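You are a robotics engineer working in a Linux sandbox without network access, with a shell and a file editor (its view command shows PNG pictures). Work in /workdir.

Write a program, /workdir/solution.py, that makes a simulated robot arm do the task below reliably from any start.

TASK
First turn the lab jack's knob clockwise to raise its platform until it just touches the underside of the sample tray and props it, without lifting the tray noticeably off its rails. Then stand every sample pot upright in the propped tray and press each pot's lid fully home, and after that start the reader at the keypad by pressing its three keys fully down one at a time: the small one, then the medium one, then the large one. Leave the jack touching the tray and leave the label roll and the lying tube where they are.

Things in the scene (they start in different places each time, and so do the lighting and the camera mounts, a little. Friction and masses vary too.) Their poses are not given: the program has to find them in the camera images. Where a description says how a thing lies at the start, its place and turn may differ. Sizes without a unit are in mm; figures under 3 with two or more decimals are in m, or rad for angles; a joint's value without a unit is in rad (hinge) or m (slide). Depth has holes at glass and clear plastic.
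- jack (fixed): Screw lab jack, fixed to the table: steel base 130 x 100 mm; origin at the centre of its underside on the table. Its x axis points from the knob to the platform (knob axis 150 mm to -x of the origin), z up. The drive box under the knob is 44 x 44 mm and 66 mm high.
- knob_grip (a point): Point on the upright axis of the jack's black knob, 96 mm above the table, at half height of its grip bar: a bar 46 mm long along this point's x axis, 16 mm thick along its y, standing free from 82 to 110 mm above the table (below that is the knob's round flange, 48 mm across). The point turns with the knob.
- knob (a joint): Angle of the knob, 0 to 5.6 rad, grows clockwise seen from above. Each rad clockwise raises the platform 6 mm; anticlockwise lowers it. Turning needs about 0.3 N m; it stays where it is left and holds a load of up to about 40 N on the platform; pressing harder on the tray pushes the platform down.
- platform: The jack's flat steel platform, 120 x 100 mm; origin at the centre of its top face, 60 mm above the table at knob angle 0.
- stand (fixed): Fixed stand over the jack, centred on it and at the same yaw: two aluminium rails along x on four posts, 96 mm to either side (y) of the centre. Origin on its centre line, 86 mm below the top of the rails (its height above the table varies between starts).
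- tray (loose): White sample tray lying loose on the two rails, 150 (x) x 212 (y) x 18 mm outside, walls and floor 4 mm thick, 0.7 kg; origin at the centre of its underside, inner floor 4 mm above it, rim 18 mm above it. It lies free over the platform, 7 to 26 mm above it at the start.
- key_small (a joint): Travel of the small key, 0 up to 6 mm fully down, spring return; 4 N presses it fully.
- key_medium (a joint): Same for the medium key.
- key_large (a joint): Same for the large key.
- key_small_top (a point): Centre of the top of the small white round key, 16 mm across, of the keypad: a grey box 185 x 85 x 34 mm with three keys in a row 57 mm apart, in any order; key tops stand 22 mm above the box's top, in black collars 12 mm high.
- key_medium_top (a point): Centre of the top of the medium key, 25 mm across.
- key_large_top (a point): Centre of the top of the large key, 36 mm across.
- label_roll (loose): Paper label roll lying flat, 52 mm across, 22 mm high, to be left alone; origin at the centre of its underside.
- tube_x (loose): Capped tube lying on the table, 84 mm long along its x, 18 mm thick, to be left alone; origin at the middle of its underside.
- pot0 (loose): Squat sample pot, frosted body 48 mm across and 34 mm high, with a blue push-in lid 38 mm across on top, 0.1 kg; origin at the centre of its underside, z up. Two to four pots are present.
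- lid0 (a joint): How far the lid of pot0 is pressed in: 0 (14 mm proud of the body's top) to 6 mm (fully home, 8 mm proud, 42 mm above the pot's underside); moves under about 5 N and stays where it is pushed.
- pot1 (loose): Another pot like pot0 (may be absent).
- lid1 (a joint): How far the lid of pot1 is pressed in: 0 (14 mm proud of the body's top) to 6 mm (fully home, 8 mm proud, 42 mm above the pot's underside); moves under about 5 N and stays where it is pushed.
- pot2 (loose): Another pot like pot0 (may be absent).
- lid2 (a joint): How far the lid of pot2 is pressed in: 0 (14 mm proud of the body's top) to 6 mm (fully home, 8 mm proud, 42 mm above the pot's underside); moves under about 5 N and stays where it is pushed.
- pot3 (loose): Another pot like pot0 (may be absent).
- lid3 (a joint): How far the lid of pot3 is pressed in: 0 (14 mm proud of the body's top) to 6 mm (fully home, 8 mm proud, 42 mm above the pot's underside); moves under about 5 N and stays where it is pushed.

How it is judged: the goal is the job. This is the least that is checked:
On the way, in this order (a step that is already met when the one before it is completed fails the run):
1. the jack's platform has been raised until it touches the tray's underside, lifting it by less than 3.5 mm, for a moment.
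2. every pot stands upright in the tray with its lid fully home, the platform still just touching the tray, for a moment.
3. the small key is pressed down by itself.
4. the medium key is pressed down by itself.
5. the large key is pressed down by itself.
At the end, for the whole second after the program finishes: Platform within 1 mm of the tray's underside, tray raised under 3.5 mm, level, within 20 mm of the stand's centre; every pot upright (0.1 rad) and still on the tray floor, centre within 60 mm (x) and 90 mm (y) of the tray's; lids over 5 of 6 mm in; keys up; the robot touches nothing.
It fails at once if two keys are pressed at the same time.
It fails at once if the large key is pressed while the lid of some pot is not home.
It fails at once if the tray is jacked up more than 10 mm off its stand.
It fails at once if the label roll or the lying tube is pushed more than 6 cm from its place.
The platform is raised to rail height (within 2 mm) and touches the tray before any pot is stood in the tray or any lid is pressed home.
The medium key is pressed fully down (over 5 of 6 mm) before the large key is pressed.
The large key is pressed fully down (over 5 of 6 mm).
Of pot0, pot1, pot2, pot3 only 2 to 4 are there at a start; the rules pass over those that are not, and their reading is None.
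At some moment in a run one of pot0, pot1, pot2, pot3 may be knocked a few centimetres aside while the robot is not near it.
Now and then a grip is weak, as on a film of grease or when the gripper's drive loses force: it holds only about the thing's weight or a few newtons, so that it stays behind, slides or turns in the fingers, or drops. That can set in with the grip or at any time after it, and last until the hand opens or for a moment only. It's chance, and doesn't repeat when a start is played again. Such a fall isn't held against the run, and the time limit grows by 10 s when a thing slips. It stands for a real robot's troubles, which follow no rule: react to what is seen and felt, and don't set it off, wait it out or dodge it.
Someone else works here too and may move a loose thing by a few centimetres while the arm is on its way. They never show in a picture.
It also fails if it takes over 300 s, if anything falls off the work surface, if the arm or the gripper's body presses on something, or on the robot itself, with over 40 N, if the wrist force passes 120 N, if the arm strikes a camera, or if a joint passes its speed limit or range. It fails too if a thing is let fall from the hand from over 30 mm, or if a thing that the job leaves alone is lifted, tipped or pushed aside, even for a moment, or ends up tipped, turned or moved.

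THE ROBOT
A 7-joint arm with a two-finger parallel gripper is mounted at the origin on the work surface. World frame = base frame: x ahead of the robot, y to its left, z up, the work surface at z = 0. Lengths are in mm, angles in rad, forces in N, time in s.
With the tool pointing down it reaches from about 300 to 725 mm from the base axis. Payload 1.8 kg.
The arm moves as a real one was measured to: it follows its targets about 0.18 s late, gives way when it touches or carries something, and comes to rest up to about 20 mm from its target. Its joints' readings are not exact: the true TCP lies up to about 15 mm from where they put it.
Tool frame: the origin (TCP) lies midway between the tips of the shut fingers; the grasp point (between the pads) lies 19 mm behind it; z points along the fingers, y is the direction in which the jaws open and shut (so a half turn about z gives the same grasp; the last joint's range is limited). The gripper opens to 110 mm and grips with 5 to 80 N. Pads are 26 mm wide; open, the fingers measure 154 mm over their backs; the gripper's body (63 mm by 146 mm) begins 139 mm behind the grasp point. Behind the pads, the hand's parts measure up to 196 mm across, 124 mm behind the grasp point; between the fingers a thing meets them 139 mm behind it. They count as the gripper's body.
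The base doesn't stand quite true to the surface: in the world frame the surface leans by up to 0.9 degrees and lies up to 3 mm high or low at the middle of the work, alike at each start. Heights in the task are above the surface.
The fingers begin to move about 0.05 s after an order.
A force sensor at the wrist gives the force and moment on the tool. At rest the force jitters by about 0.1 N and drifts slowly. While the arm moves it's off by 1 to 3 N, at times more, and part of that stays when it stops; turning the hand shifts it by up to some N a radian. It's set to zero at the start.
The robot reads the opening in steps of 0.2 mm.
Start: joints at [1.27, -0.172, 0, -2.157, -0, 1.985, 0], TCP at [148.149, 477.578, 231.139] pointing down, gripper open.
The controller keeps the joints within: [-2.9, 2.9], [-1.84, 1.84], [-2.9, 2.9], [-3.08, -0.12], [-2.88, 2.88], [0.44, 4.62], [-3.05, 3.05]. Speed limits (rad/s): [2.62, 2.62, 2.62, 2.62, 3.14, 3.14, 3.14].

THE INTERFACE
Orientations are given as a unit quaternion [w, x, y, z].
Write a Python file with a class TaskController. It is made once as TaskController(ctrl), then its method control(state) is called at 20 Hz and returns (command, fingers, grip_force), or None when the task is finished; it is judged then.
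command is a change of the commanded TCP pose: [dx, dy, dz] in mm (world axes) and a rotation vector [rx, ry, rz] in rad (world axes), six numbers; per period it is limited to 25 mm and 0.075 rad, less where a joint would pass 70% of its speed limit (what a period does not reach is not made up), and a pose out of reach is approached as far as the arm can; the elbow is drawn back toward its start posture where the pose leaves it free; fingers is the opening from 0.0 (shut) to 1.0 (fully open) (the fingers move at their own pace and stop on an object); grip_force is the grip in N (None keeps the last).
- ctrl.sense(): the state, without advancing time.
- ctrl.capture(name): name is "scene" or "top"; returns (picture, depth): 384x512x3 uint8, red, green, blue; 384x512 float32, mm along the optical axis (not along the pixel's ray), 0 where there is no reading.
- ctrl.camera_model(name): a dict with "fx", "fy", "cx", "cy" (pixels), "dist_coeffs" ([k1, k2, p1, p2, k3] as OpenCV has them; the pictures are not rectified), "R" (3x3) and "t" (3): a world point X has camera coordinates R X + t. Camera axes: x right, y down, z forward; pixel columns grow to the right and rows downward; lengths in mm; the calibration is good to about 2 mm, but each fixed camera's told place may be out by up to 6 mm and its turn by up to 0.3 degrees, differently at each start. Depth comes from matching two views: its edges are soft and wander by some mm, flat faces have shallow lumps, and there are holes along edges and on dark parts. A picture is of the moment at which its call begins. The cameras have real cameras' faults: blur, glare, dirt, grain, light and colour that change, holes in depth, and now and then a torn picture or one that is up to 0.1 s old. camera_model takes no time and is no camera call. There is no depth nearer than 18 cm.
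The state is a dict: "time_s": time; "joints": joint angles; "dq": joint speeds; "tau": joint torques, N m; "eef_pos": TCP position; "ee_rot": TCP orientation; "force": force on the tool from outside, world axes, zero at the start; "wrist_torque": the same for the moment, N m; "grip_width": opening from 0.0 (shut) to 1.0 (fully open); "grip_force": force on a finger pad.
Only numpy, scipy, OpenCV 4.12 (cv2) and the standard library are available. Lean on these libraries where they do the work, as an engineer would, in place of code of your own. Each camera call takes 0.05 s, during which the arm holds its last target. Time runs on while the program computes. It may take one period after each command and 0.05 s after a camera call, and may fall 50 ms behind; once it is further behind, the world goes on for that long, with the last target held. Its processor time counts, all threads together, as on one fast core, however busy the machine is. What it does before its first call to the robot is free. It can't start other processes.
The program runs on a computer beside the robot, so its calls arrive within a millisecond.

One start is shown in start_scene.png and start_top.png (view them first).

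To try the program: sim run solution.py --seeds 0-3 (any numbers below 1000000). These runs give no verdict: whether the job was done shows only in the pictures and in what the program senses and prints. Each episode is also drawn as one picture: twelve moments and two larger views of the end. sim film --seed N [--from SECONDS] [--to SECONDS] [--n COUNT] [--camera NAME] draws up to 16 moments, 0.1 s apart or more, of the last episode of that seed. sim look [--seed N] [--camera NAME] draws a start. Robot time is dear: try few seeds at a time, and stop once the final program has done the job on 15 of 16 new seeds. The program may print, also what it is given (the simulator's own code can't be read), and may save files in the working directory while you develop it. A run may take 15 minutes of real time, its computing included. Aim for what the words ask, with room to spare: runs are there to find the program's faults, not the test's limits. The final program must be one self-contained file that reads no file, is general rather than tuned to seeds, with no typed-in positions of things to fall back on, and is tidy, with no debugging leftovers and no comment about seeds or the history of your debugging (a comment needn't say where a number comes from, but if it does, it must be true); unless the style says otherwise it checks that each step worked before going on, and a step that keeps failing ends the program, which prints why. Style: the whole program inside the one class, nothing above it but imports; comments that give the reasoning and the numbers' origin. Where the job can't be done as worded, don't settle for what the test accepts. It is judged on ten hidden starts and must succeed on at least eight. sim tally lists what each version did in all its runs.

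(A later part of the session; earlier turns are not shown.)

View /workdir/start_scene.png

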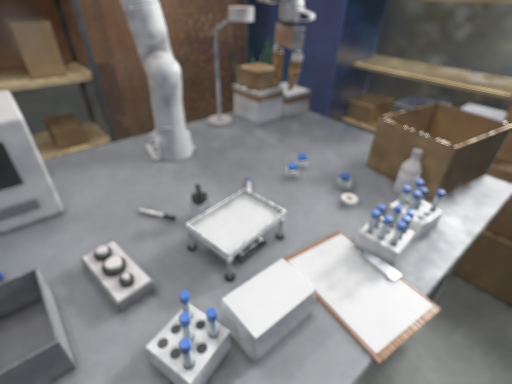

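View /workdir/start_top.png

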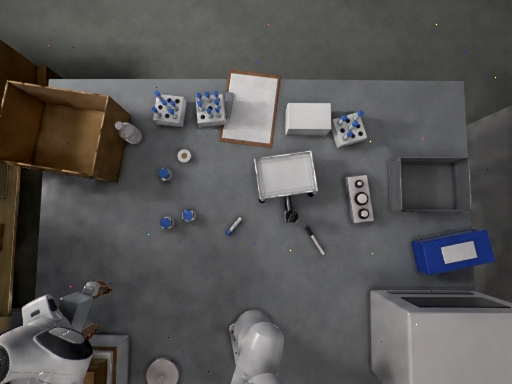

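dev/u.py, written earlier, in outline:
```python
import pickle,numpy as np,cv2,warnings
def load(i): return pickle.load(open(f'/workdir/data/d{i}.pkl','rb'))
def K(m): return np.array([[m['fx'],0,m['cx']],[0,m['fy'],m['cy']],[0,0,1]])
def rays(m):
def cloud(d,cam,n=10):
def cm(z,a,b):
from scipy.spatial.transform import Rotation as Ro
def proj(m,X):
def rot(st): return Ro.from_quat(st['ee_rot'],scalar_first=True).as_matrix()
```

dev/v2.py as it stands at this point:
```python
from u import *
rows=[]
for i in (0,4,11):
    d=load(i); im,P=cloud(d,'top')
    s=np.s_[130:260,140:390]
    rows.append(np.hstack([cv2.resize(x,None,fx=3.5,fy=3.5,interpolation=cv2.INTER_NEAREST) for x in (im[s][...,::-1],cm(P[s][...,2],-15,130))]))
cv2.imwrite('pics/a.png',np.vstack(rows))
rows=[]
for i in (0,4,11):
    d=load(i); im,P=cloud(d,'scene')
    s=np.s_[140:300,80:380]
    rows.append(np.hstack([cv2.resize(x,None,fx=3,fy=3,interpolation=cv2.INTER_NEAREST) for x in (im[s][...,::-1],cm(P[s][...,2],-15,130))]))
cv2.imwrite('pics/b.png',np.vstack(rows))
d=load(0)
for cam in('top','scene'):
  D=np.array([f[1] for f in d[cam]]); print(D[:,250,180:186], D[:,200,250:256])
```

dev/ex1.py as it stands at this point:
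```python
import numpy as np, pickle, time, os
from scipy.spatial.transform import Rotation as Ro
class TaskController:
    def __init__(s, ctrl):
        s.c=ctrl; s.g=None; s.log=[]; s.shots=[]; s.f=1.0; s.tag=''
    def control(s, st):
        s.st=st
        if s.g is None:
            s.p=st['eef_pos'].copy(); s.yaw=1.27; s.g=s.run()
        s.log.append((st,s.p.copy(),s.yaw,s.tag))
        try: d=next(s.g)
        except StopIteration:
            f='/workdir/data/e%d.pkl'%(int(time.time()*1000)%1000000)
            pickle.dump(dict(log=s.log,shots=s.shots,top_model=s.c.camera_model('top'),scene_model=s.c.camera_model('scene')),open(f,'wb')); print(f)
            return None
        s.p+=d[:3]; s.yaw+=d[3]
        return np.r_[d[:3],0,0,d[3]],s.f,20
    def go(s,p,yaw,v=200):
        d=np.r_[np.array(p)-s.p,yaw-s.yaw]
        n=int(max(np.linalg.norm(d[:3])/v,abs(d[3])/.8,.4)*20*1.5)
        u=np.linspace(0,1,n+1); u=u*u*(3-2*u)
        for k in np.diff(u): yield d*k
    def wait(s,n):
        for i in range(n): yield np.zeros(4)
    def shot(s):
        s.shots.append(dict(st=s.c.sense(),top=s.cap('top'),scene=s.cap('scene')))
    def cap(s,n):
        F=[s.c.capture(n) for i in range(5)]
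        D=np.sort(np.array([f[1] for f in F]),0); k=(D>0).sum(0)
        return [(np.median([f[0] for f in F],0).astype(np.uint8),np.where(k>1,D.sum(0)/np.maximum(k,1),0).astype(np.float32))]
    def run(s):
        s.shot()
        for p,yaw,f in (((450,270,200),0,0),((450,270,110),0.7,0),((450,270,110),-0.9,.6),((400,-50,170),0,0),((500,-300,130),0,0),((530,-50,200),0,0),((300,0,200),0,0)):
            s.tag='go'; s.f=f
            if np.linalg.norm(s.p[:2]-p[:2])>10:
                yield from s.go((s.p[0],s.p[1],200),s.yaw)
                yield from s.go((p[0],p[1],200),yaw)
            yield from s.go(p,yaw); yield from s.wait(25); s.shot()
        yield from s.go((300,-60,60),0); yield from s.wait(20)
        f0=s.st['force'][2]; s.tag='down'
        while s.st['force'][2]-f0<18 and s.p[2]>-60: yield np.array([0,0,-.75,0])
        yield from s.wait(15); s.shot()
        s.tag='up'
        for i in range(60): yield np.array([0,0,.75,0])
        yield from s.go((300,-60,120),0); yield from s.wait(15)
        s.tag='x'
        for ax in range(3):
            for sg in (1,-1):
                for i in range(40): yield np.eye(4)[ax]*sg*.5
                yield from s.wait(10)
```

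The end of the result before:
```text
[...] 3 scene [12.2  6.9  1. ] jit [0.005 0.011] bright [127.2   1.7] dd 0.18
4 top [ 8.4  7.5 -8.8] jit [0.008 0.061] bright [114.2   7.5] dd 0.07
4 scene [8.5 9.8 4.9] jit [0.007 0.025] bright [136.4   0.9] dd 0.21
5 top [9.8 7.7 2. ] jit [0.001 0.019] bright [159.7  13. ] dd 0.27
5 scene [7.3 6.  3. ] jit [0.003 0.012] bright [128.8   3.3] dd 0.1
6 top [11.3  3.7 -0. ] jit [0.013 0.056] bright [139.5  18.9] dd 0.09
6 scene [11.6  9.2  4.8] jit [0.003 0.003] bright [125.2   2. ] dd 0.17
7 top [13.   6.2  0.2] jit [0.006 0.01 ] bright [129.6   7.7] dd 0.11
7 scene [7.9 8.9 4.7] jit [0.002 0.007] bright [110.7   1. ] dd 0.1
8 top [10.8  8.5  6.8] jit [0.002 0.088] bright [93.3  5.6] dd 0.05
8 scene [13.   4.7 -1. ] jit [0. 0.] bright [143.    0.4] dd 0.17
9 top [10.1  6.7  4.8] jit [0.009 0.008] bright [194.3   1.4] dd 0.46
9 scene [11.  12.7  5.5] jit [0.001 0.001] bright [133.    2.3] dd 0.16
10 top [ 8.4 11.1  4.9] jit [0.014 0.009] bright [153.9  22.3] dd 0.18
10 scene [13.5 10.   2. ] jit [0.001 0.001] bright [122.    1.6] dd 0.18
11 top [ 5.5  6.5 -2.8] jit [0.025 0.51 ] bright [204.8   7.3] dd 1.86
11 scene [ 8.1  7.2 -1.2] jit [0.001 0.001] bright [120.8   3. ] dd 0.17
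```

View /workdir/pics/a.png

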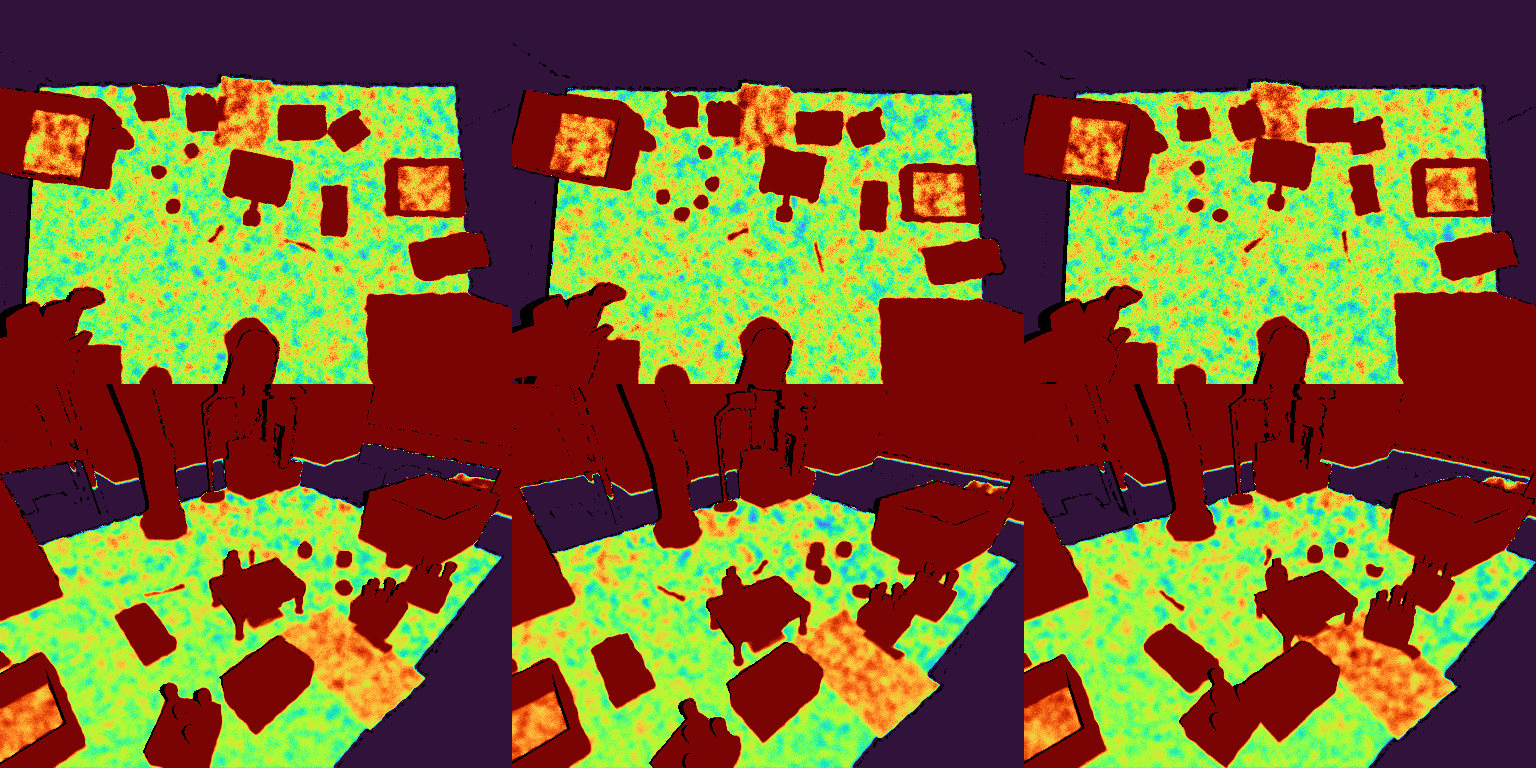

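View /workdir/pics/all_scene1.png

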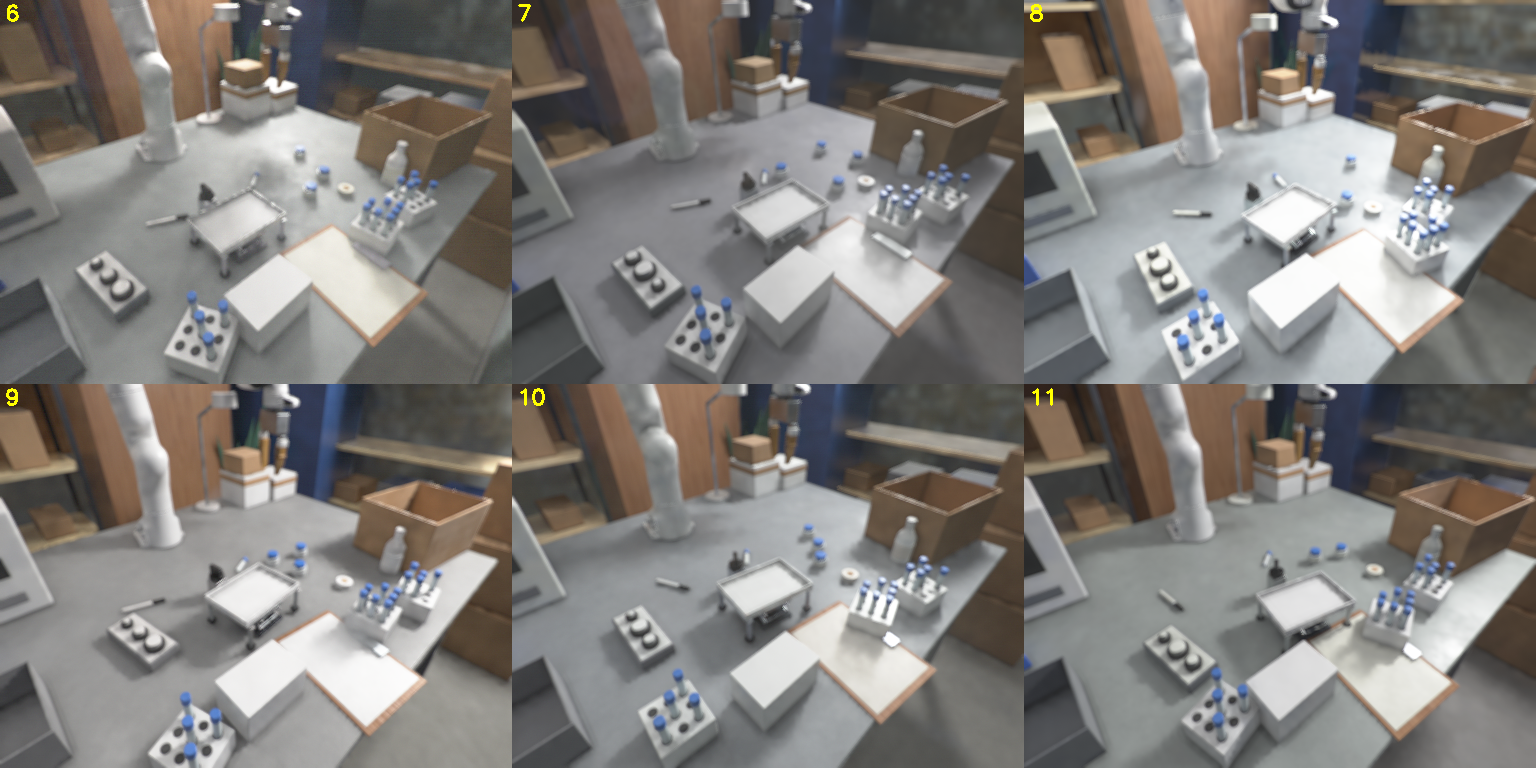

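```bash
cd /workdir; cat > dev/head.py <<'E'
import itertools
from types import SimpleNamespace

import cv2
import numpy as np
from scipy import ndimage, optimize, special
from scipy.spatial.transform import Rotation


class TaskController:
E
cat > dev/vision.py <<'E'
    # ------------------------------------------------------------------ cameras

    @staticmethod
    def _unit(angle):
        return np.array([np.cos(angle), np.sin(angle)])

    @staticmethod
    def _turn(angle):
        """2-D rotation matrix."""
        return np.array([[np.cos(angle), -np.sin(angle)], [np.sin(angle), np.cos(angle)]])

    def _load_camera(self, name):
        model = self.ctrl.camera_model(name)
        matrix = np.array([[model["fx"], 0, model["cx"]], [0, model["fy"], model["cy"]], [0, 0, 1]])
        dist, rot = np.asarray(model["dist_coeffs"], float), np.asarray(model["R"], float)
        pixels = np.dstack(np.meshgrid(np.arange(512.0), np.arange(384.0))).reshape(-1, 1, 2)
        flat = cv2.undistortPoints(pixels, matrix, dist).reshape(384, 512, 2)
        return SimpleNamespace(name=name, matrix=matrix, dist=dist, rot=rot, origin=-rot.T @ model["t"],
                               rays=np.dstack([flat, np.ones((384, 512))]))

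    @staticmethod
    def _shift_camera(cam, rot, shift):
        """Re-express a camera in the frame X' = rot X + shift."""
        cam.origin = rot @ cam.origin + shift
        cam.rot = cam.rot @ rot.T

    @staticmethod
    def _project(cam, points):
        points = np.asarray(points, float)
        local = (points.reshape(-1, 3) - cam.origin) @ cam.rot.T
        x, y = local[:, 0] / local[:, 2], local[:, 1] / local[:, 2]
        # OpenCV's lens model, spelt out because projectPoints is slow on whole maps.
        k1, k2, p1, p2, k3 = cam.dist
        r2 = x * x + y * y
        radial = 1 + r2 * (k1 + r2 * (k2 + r2 * k3))
        bent = np.c_[x * radial + 2 * p1 * x * y + p2 * (r2 + 2 * x * x),
                     y * radial + 2 * p2 * x * y + p1 * (r2 + 2 * y * y)]
        return (bent @ cam.matrix[:2, :2].T + cam.matrix[:2, 2]).reshape(points.shape[:-1] + (2,))

    def _photo(self, cam, count):
        """Several frames merged, which removes grain, flicker and the odd torn picture."""
        pictures, depths = zip(*(self.ctrl.capture(cam.name) for _ in range(count)))
        depths = np.sort(depths, axis=0)
        valid = (depths > 0).sum(axis=0)
        # Holes (0) sort first, so the readings' middle half lies at the end of the stack.
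        rank = np.arange(count)[:, None, None]
        keep = (rank >= count - valid + valid // 4) & (rank < count - valid // 4)
        depth = (depths * keep).sum(axis=0) / np.maximum(keep.sum(axis=0), 1)
        depth[2 * valid < count] = np.nan
        colour = np.sort(pictures, axis=0)[count // 4:count - count // 4].mean(axis=0, dtype=np.float32)
        return SimpleNamespace(cam=cam, colour=colour, grey=colour.mean(axis=2), depth=depth)

    @staticmethod
    def _points(photo):
        return photo.cam.origin + (photo.cam.rays * photo.depth[..., None]) @ photo.cam.rot

    def _heights(self, photo):
        """Height of every pixel; holes take the nearest reading."""
        cam = photo.cam
        height = cam.origin[2] + (cam.rays @ cam.rot[:, 2]) * photo.depth
        nearest = ndimage.distance_transform_edt(np.isnan(height), return_distances=False, return_indices=True)
        return height[tuple(nearest)].astype(np.float32)

    def _grid(self, centre, half_x, half_y, step, yaw=0.0):
        """Bench xy of a rectangular grid, and the same points in the grid's own axes."""
        local = np.dstack(np.meshgrid(np.arange(-half_x, half_x + step / 2, step),
                                      np.arange(-half_y, half_y + step / 2, step), indexing="ij"))
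        return local @ self._turn(yaw).T + centre, local

    def _plan(self, cam, image, xy, z):
        """The image resampled on the plane at height z: whatever lies in it shows in true shape and place."""
        pixels = self._project(cam, np.dstack([xy, np.broadcast_to(z, xy.shape[:2])])).astype(np.float32)
        return cv2.remap(image, pixels, None, cv2.INTER_LINEAR, borderMode=cv2.BORDER_REPLICATE)

    def _level(self, photo):
        """Correct the camera's pose so that the bench it sees is z = 0."""
        points = self._points(photo)[::2, ::2].reshape(-1, 3)
        reach = np.hypot(points[:, 0], points[:, 1])
        points = points[(reach < self.REACH) & (points[:, 0] > 200) & (np.abs(points[:, 2]) < 30)]
        middle = points.mean(axis=0)
        design = np.c_[points[:, :2] - middle[:2], np.ones(len(points))]
        plane = np.array([0, 0, np.median(points[:, 2])])
        for tolerance in (12, 6, 4, 3):
            near = np.abs(points[:, 2] - design @ plane) < tolerance
            plane = np.linalg.lstsq(design[near], points[near, 2], rcond=None)[0]
        rot = Rotation.from_rotvec([-plane[1], plane[0], 0]).as_matrix()
        self._shift_camera(photo.cam, rot, np.r_[middle[:2], 0] - rot @ np.r_[middle[:2], plane[2]])

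    # ------------------------------------------------------------------ finding things

    def _find_block(self, photo, size, low, high, what):
        """The rectangle of this size whose top lies between two heights: centre, yaw and top height."""
        heights, step = self._heights(photo), 5.0
        xy, _ = self._grid(self.AREA_CENTRE, *self.AREA_HALF, step)
        plan = self._plan(photo.cam, heights, xy, (low + high) / 2)
        band = ((plan > low) & (plan < high)).astype(np.float32)
        half = np.array(size) / 2
        radius = step * np.ceil((np.hypot(*half) + 25) / step)
        score = -np.inf
        for angle in np.arange(0, np.pi, np.pi / 30):
            turned, _ = self._grid(0, radius, radius, step, -angle)
            outside = (np.abs(turned) - half).max(axis=2)
            face, surround = outside < -4, (outside > 6) & (outside < 20)
            match = cv2.filter2D(band, -1, face / face.sum() - surround / surround.sum(),
                                 borderType=cv2.BORDER_CONSTANT)
            if match.max() > score:
                score, yaw, centre = match.max(), angle, xy.reshape(-1, 2)[match.argmax()]
        if score < 0.6:
            raise self.Failure(f"cannot find the {what}")

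        # Refine on the outline, with the soft edges that the depth has.
        top = np.median(self._plan(photo.cam, heights, self._grid(centre, *(half - 12), 3, yaw)[0], (low + high) / 2))
        xy, _ = self._grid(centre, *(half + 20), 2.5, yaw)
        filled = np.clip(self._plan(photo.cam, heights, xy, top) / top, 0, 1)

        def misfit(p):
            outside = np.abs((xy - p[:2]) @ self._turn(p[2])) - half - p[3]
            return (special.expit(-outside / 2.5).prod(axis=2) - filled).ravel()

        fit = optimize.least_squares(misfit, np.r_[centre, yaw, 0], loss="soft_l1", f_scale=0.2,
                                     x_scale=[1, 1, 0.01, 1]).x
        return SimpleNamespace(xy=fit[:2], yaw=fit[2], top=float(top))

    def _find_knob(self, photo):
        """Axis and bar direction of the knob, which stands 150 mm off one long side of the tray."""
        heights = self._heights(photo)
        sides = [self.tray.xy + sign * self.KNOB_OFFSET * self._unit(self.tray.yaw) for sign in (1, -1)]
        best = -np.inf
        for side in sides:
            xy, local = self._grid(side, 50, 50, 2)
            plan = self._plan(photo.cam, heights, xy, self.FLANGE_TOP)
            raised = (plan > 55) & (plan < 130) & (np.linalg.norm(local, axis=2) < 50)
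            # The knob is alone there and fills about as much as its 48 mm flange.
            fit = -abs(np.log(max(raised.sum(), 1) * 4 / (np.pi * 24 ** 2)))
            if raised.any() and fit > best and np.linalg.norm(side) < self.REACH:
                best, centre = fit, xy[raised].mean(axis=0)
        if best < -0.7:
            raise self.Failure("cannot find the knob")

        # The black flange has a sharper outline in the picture than in the depth.
        xy, local = self._grid(centre, 40, 40, 1)
        grey = self._plan(photo.cam, photo.grey, xy, self.FLANGE_TOP + 6)
        radius = np.linalg.norm(self._grid(0, 32, 32, 1)[1], axis=2)
        match = cv2.matchTemplate(np.log(grey + 20), special.expit((radius - 24) / 1.5).astype(np.float32),
                                  cv2.TM_CCOEFF_NORMED, mask=(radius < 32).astype(np.float32))
        centre = xy[32:-32, 32:-32].reshape(-1, 2)[match.argmax()]

        # The bar is the long axis of what rises above the flange.
        xy, local = self._grid(centre, 30, 30, 1.5)
        plan = self._plan(photo.cam, heights, xy, self.BAR_TOP)
        weight = np.clip(plan - np.percentile(plan, 75), 0, None) * (np.linalg.norm(local, axis=2) < 30)
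        axis = np.linalg.eigh(np.cov(local.reshape(-1, 2).T, aweights=weight.ravel()))[1][:, 1]
        return SimpleNamespace(xy=centre, yaw=np.arctan2(axis[1], axis[0]))

    def _match_keys(self, photo, centre, yaw, order):
        """Match a drawing of the three keys, as this camera would see them: (score, centre of the row)."""
        xy, _ = self._grid(centre, 100, 48, 1, yaw)
        seen = self._plan(photo.cam, photo.grey, xy, self.KEY_TOP)
        margin = 18
        inner = xy[margin:-margin, margin:-margin]
        drawing = np.full(inner.shape[:2], 0.7, np.float32)
        # Stacked discs: black collars (about 6 mm wide in the pictures), shaded sides, white tops.
        layers = [(z, 6, 0.1) for z in range(34, 47, 2)] + [(z, 0, 0.55) for z in range(48, 56, 2)] + [(56, 0, 1)]
        eye = photo.cam.origin
        for z, border, shade in layers:
            hit = eye[:2] + (inner - eye[:2]) * (eye[2] - z) / (eye[2] - self.KEY_TOP)
            for place, diameter in zip((-1, 0, 1), order):
                key = centre + place * self.KEY_PITCH * self._unit(yaw)
                drawing[np.linalg.norm(hit - key, axis=2) < diameter / 2 + border] = shade
        match = cv2.matchTemplate(seen, cv2.GaussianBlur(drawing, (0, 0), 2), cv2.TM_CCOEFF_NORMED)
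        row, column = np.unravel_index(match.argmax(), match.shape)
        return match.max(), centre + self._turn(yaw) @ [row - margin, column - margin]

    def _find_keypad(self, photo):
        box = self._find_block(photo, self.KEYPAD_SIZE, 20, 64, "keypad")
        order = max(itertools.permutations(self.KEY_SIZES),
                    key=lambda order: self._match_keys(photo, box.xy, box.yaw, order)[0])
        yaw = max(box.yaw + np.linspace(-0.06, 0.06, 5),
                  key=lambda yaw: self._match_keys(photo, box.xy, yaw, order)[0])
        score, centre = self._match_keys(photo, box.xy, yaw, order)
        if score < 0.5:
            raise self.Failure("cannot make out the keys")
        keys = [centre + (order.index(size) - 1) * self.KEY_PITCH * self._unit(yaw) for size in self.KEY_SIZES]
        return SimpleNamespace(xy=centre, yaw=yaw, order=order, keys=keys, score=score)

    @staticmethod
    def _blueness(photo):
        """How much bluer than its surroundings each pixel is, whatever the light's colour."""
        red, green, blue = np.moveaxis(photo.colour, 2, 0)
        share = (blue - red) / (blue + red + 30)
        around = cv2.medianBlur(np.clip(128 + 250 * share, 0, 255).astype(np.uint8), 41)
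        return share - (around.astype(np.float32) - 128) / 250

    def _lid_near(self, cam, blueness, guess, z, search):
        """Centre and match score of the blue 38 mm disc at height z within `search` of a guess."""
        xy, _ = self._grid(guess, 28 + search, 28 + search, 1)
        radius = np.linalg.norm(self._grid(0, 28, 28, 1)[1], axis=2)
        disc = special.expit((self.LID_RADIUS - radius) / 2).astype(np.float32)
        match = cv2.matchTemplate(self._plan(cam, blueness, xy, z), disc, cv2.TM_CCOEFF_NORMED)
        return xy[28:-28, 28:-28].reshape(-1, 2)[match.argmax()], match.max()

    def _in_tray_axes(self, xy):
        return (xy - self.tray.xy) @ self._turn(self.tray.yaw)

    def _find_pots(self, photo):
        """Upright pots: a blue disc of a lid's size, a pot's height above the bench or the tray's floor."""
        blueness, heights = self._blueness(photo), self._heights(photo)
        xy, _ = self._grid(self.AREA_CENTRE, *self.AREA_HALF, 3)
        over_tray = (np.abs(self._in_tray_axes(xy)) < np.array(self.TRAY_SIZE) / 2).all(axis=2)
        radius = np.linalg.norm(self._grid(0, 30, 30, 3)[1], axis=2)
        disc, ring = radius < 16, (radius > 22) & (radius < 30)
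        pots = []
        for base, in_tray in ((0, False), (self.tray.top, True)):
            z = base + self.POT_HEIGHT - 3
            plan = self._plan(photo.cam, blueness, xy, z)
            contrast = cv2.filter2D(plan, -1, disc / disc.sum() - ring / ring.sum())
            rise = cv2.blur(self._plan(photo.cam, heights, xy, z), (7, 7)) - base
            peaks = ((contrast == ndimage.maximum_filter(contrast, 11)) & (contrast > 0.03) & (rise > 25) & (rise < 58)
                     & (over_tray == in_tray) & (np.linalg.norm(xy, axis=2) < self.REACH))
            for guess, c, r in zip(xy[peaks], contrast[peaks], rise[peaks]):
                centre, score = self._lid_near(photo.cam, blueness, guess, z, 5)
                if score > 0.8:
                    pots.append(SimpleNamespace(xy=centre, in_tray=in_tray, score=score, c=c, rise=r))
        return pots
E
cat > dev/t1.py <<'E'
from u import *
import time
src=open('dev/head.py').read()+'''
    class Failure(Exception): pass
    REACH=740; AREA_CENTRE=np.array([480.,0]); AREA_HALF=(300,550); KNOB_OFFSET=150; FLANGE_TOP=82; BAR_TOP=110; KEY_TOP=56; KEY_PITCH=57
    KEYPAD_SIZE=(185,85); KEY_SIZES=(16,25,36); LID_RADIUS=19; TRAY_SIZE=(150,212); POT_HEIGHT=48
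'''+open('dev/vision.py').read()
exec(src)
class Fake:
    def __init__(s,d): s.d=d; s.k=0
    def camera_model(s,n): return s.d[n+'_model']
    def capture(s,n): s.k+=1; return s.d[n][s.k%len(s.d[n])]
if __name__=='__main__':
  ims=[]
  for i in range(12):
    T=TaskController(); T.ctrl=Fake(load(i)); t0=time.process_time()
    top=T._load_camera('top'); sc=T._load_camera('scene')
    a=T._photo(top,10); b=T._photo(sc,10); T._level(a); T._level(b)
    T.tray=T._find_block(a,T.TRAY_SIZE,58,115,'tray'); kn=T._find_knob(a); kp=T._find_keypad(a); pots=T._find_pots(a)
    print(i,'t',round(time.process_time()-t0,2),'tray',T.tray.xy.round(1),round(T.tray.yaw,2),round(T.tray.top,1),'knob',T._in_tray_axes(kn.xy).round(1),round((kn.yaw-T.tray.yaw+1.57)%np.pi-1.57,2),'keys',kp.xy.round(),kp.order,round(kp.score,2),[round(float(T._match_keys(a,kp.xy,kp.yaw,o)[0]),2) for o in itertools.permutations(T.KEY_SIZES)])
    s,c=T._match_keys(b,kp.xy,kp.yaw,kp.order); print('    scene keys',round(s,2),(c-kp.xy).round(1))
    bl=T._blueness(b)
    for p in pots:
        c,s=T._lid_near(sc,bl,p.xy,43,22); print('    pot',p.xy.round(),np.round([p.score,p.c,p.rise],2),'scene',(c-p.xy).round(),round(s,2))
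    xy,_=T._grid(kn.xy,45,45,.4); v=T._plan(top,a.colour,xy,100)[...,::-1].astype(np.uint8).copy(); h=cm(T._plan(top,T._heights(a),xy,110),50,115)
    for x in(v,h):
        u=T._unit(kn.yaw)[::-1]*57; cv2.line(x,tuple((112+u).astype(int)),tuple((112-u).astype(int)),(0,255,0)); cv2.circle(x,(112,112),60,(0,255,0))
    ims.append(np.vstack([v,h]))
  cv2.imwrite('pics/a.png',np.vstack([np.hstack(ims[:6]),np.hstack(ims[6:])]))
E
python3 dev/t1.py
```

View /workdir/pics/a.png

```text
0 t 0.88 tray [590.7 -35.8] 2.92 84.7 knob [151.7   8.9] -0.83 keys [ 471. -320.] (25, 36, 16) 0.88 [0.13, 0.57, 0.07, 0.88, 0.09, 0.32]
    scene keys 0.88 [-4.2 -4.8]
    pot [494. 285.] [ 0.99  0.16 47.14] scene [-3. -8.] 0.9
    pot [626. 341.] [ 0.99  0.32 44.8 ] scene [ -1. -12.] 0.89
1 t 0.9 tray [599.8  25. ] 0.18 86.4 knob [-156.7    2. ] -0.45 keys [ 512. -318.] (16, 36, 25) 0.8 [0.34, 0.8, 0.21, 0.56, 0.23, 0.19]
    scene keys 0.85 [  8.5 -11. ]
    pot [431. 324.] [ 0.99  0.33 46.63] scene [ 9. -9.] 0.89
    pot [540. 249.] [ 0.98  0.3  46.51] scene [ 10. -10.] 0.94
    pot [555. 329.] [ 0.98  0.31 43.76] scene [10. -9.] 0.91
2 t 0.89 tray [ 573. -116.] 2.97 78.9 knob [151.2   1.9] -0.21 keys [ 488. -395.] (16, 25, 36) 0.89 [0.89, 0.36, 0.6, 0.15, 0.18, 0.08]
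    scene keys 0.84 [-7.3  3.4]
    pot [400. 340.] [ 0.99  0.35 43.35] scene [-7.  0.] 0.89
    pot [443. 202.] [ 0.99  0.38 46.54] scene [-7.  2.] 0.91
    pot [584. 358.] [ 0.98  0.33 44.48] scene [-8.  0.] 0.89
3 t 0.83 tray [619.  -55.5] 0.04 82.5 knob [-153.2    4.2] -0.17 keys [ 541. -331.] (36, 25, 16) 0.89 [0.11, 0.15, 0.17, 0.35, 0.61, 0.89]
    scene keys 0.89 [1.2 4. ]
    pot [451. 232.] [ 0.98  0.34 47.51] scene [ 1. -1.] 0.9
    pot [571. 329.] [ 0.99  0.36 45.12] scene [0. 1.] 0.9
    pot [601. 218.] [ 0.99  0.36 44.17] scene [0. 2.] 0.92
4 t 0.86 tray [613.1 -98.7] 2.96 87.8 knob [153.4   1.6] -0.33 keys [ 496. -419.] (16, 36, 25) 0.89 [0.33, 0.89, 0.12, 0.59, 0.07, 0.13]
    scene keys 0.89 [2.1 0.9]
    pot [459. 326.] [ 0.99  0.37 46.18] scene [-2. -1.] 0.9
    pot [504. 250.] [ 0.99  0.35 46.15] scene [-4.  2.] 0.94
    pot [524. 405.] [ 0.99  0.34 47.99] scene [-3. -2.] 0.88
    pot [579. 213.] [ 0.99  0.37 44.36] scene [-3.  0.] 0.93
5 t 0.9 tray [577.6 -23.4] 3.05 81.9 knob [150.4   5.9] -0.3 keys [ 473. -373.] (16, 25, 36) 0.85 [0.85, 0.35, 0.56, 0.19, 0.15, 0.04]
    scene keys 0.85 [ 5.5 -4.4]
    pot [515. 197.] [ 0.99  0.3  46.96] scene [2. 1.] 0.92
    pot [615. 284.] [ 0.97  0.19 48.68] scene [ 1. -1.] 0.92
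6 t 0.93 tray [ 591.6 -115. ] -0.05 84.9 knob [-150.5    3.1] 0.19 keys [ 504. -425.] (16, 25, 36) 0.89 [0.88, 0.35, 0.62, 0.14, 0.21, 0.1]
    scene keys 0.87 [4.7 2.6]
    pot [395. 382.] [ 0.99  0.37 47.25] scene [ 13. -10.] 0.88
    pot [555. 324.] [ 0.99  0.37 44.86] scene [ 7. -3.] 0.89
    pot [589. 205.] [ 0.99  0.38 46.24] scene [ 8. -1.] 0.88
7 t 0.84 tray [623.2 -44.2] 3.04 76.4 knob [153.9   0. ] -0.31 keys [ 529. -387.] (25, 36, 16) 0.87 [0.13, 0.57, 0.06, 0.87, 0.11, 0.32]
    scene keys 0.89 [-1.2  2.9]
    pot [421. 395.] [ 0.98  0.29 45.93] scene [3. 4.] 0.87
    pot [427. 160.] [ 0.99  0.37 44.81] scene [1. 5.] 0.92
    pot [570. 421.] [ 0.99  0.34 45.41] scene [ 3. -2.] 0.83
    pot [621. 226.] [ 0.99  0.37 44.97] scene [1. 2.] 0.92
8 t 0.87 tray [609.5 -45.3] 0.12 82.0 knob [-149.3   -0.2] -0.07 keys [ 525. -377.] (16, 36, 25) 0.88 [0.35, 0.87, 0.13, 0.58, 0.06, 0.16]
    scene keys 0.9 [ 8.  -0.4]
    pot [461. 408.] [ 0.99  0.32 47.07] scene [10. -7.] 0.89
    pot [616. 192.] [ 0.99  0.4  48.14] scene [10. -7.] 0.89
9 t 0.87 tray [603.7 -37.2] 0.1 87.4 knob [-1.504e+02 -1.000e-01] -0.07 keys [ 490. -312.] (16, 25, 36) 0.84 [0.84, 0.31, 0.51, 0.13, 0.16, 0.06]
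    scene keys 0.87 [-6.9 -1.2]
    pot [439. 205.] [ 0.97  0.24 45.27] scene [-8.  0.] 0.91
    pot [467. 324.] [ 0.98  0.22 47.58] scene [-6.  1.] 0.89
    pot [545. 227.] [ 0.98  0.23 44.66] scene [-8.  0.] 0.89
10 t 0.88 tray [599.5 -44.3] 2.98 85.4 knob [149.4   6.7] -0.48 keys [ 465. -342.] (16, 36, 25) 0.88 [0.3, 0.88, 0.09, 0.57, 0.05, 0.14]
    scene keys 0.88 [2.1 2.9]
    pot [408. 368.] [ 0.99  0.25 46.55] scene [0. 9.] 0.89
    pot [504. 310.] [ 0.98  0.29 46.77] scene [1. 6.] 0.88
    pot [566. 243.] [ 0.99  0.31 46.42] scene [1. 7.] 0.87
11 t 0.9 tray [646.5 -15.8] 2.96 77.5 knob [156.5   3.8] -0.52 keys [ 545. -334.] (16, 36, 25) 0.86 [0.3, 0.86, 0.15, 0.54, 0.08, 0.16]
    scene keys 0.9 [ 0.2 -1. ]
    pot [450. 225.] [ 0.96  0.15 47.21] scene [1. 2.] 0.92
    pot [487. 322.] [ 0.97  0.15 44.32] scene [3. 0.] 0.91
```

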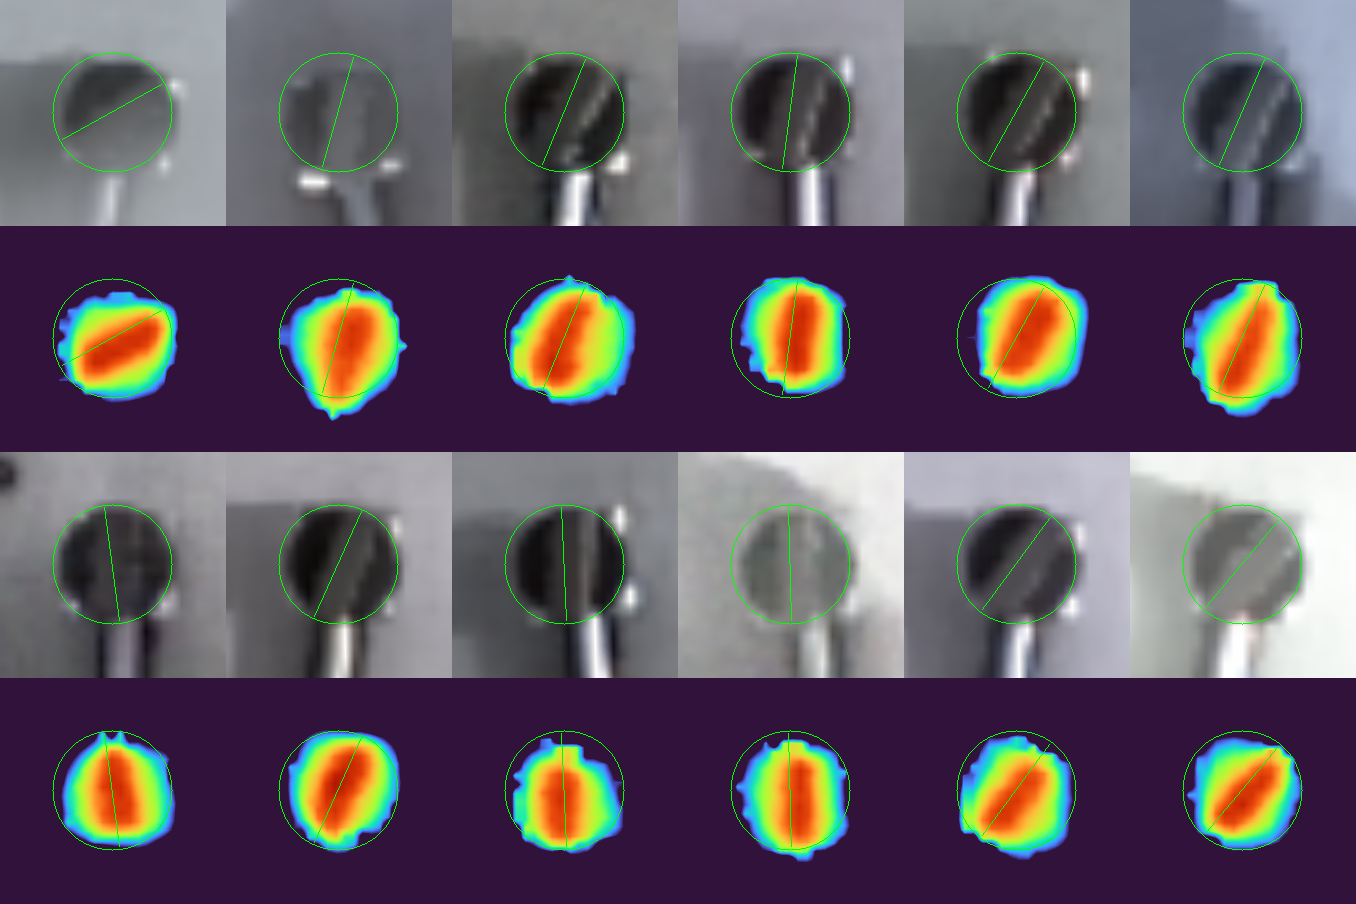

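```bash
cd /workdir; cat > dev/ex2.py <<'E'
import sys; sys.path.insert(0,'/workdir/dev')
E
cp dev/ex1.py dev/ex2.py; python3 - <<'E'
s=open('dev/ex2.py').read()
a=s.index("    def run(s):")
s=s[:a]+'''    def run(s):
        s.shot(); m=s.c.camera_model('scene'); o=-m['R'].T@m['t']; s.f=0
        for p in ((420,380,110),(600,230,110),(440,200,110),(450,-50,150),(600,-50,170),(500,-350,100)):
            yaw=np.arctan2(o[1]-p[1],o[0]-p[0])
            if s.p[2]<170: yield from s.go((s.p[0],s.p[1],170),s.yaw)
            yield from s.go((p[0],p[1],170),yaw,300)
            yield from s.go(p,yaw); yield from s.wait(12); s.shot()
'''
open('dev/ex2.py','w').write(s)
E
sim run dev/ex2.py --seeds 4-6 | tee /tmp/o; i=4; for f in $(grep -o '/workdir/data/e[0-9]*.pkl' /tmp/o); do mv $f data/f$i.pkl; i=$((i+1)); done
cat > dev/t2.py <<'E'
from t1 import *
rows=[]
for i in (4,5,6):
    d=load(i); T=TaskController(); T.ctrl=Fake(d); sc=T._load_camera('scene'); T._level(T._photo(sc,10))
    f=pickle.load(open(f'data/f{i}.pkl','rb')); r1=[];r2=[]
    for s in f['shots'][1:]:
        s['scene_model']=0; T.ctrl=Fake(s); ph=T._photo(sc,1); R=rot(s['st']); p=s['st']['eef_pos']
        L=(T._points(ph)-p)@R
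        k=(abs(L[...,0]-13)<30)&(abs(L[...,1])<25)&(L[...,2]>-100)&(L[...,2]<-35)
        x=np.median(L[k][:,0]); print(i,p.round(),round(x-13,1),np.std(L[k][:,0]).round(1))
        y,z=np.meshgrid(np.arange(-70,70,.5),np.arange(-140,30,.5))
        px=T._project(sc,p+np.dstack([y*0+x,y,z])@R.T).astype(np.float32)
        c=cv2.remap(ph.colour,px,None,1)[...,::-1].astype(np.uint8).copy(); h=cm(cv2.remap(L[...,0].astype(np.float32),px,None,0)-x,-20,20)
        for q in(c,h):
            for g in range(0,340,40): cv2.line(q,(0,g),(280,g),(0,255,0) if g==280 else (150,150,150))
            for g in range(20,280,40): cv2.line(q,(g,0),(g,340),(0,255,0) if g==140 else (150,150,150))
        r1.append(c); r2.append(h)
    rows+=[np.hstack(r1)]+([np.hstack(r2)] if i<6 else [])
cv2.imwrite('pics/a.png',np.vstack(rows))
E
python3 dev/t2.py
```

View /workdir/pics/a.png

```text
seed 4: ran (24.55 s)
  peaks (forces smoothed over 0.04 s; joint_speed as a share of its limit): {'wrist_N': 1.84, 'joint_speed': 0.39}
  printed:
    /workdir/data/e858412.pkl
seed 5: ran (24.6 s)
  peaks (forces smoothed over 0.04 s; joint_speed as a share of its limit): {'wrist_N': 1.84, 'joint_speed': 0.39}
  printed:
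    /workdir/data/e860239.pkl
seed 6: ran (24.55 s)
  peaks (forces smoothed over 0.04 s; joint_speed as a share of its limit): {'wrist_N': 1.96, 'joint_speed': 0.4}; upsets: ['pot1 knocked at 21.8 s']
  printed:
    /workdir/data/e858290.pkl
seed 4 drawn, picture: /workdir/pics/film_18_4.png
seed 5 drawn, picture: /workdir/pics/film_18_5.png
seed 6 drawn, picture: /workdir/pics/film_18_6.png
3 run
4 [421. 375. 105.] -17.7 2.7
4 [599. 227. 104.] -17.7 2.5
4 [436. 201. 107.] -17.2 2.0
4 [446. -50. 152.] -14.0 1.7
4 [600. -52. 164.] -14.7 1.6
4 [ 496. -349.   94.] -5.8 1.3
5 [421. 375. 105.] -8.4 3.9
5 [599. 227. 104.] -10.7 2.7
5 [436. 201. 107.] -8.6 2.5
5 [446. -50. 152.] -7.1 2.0
5 [600. -52. 164.] -9.0 1.6
5 [ 496. -349.   94.] -0.7 1.3
6 [421. 375. 105.] -8.4 2.8
6 [599. 227. 104.] -11.8 2.9
6 [436. 201. 107.] -7.6 3.2
6 [446. -50. 152.] -6.4 1.7
6 [600. -52. 163.] -8.7 1.5
6 [ 496. -349.   94.] 2.1 1.7
```

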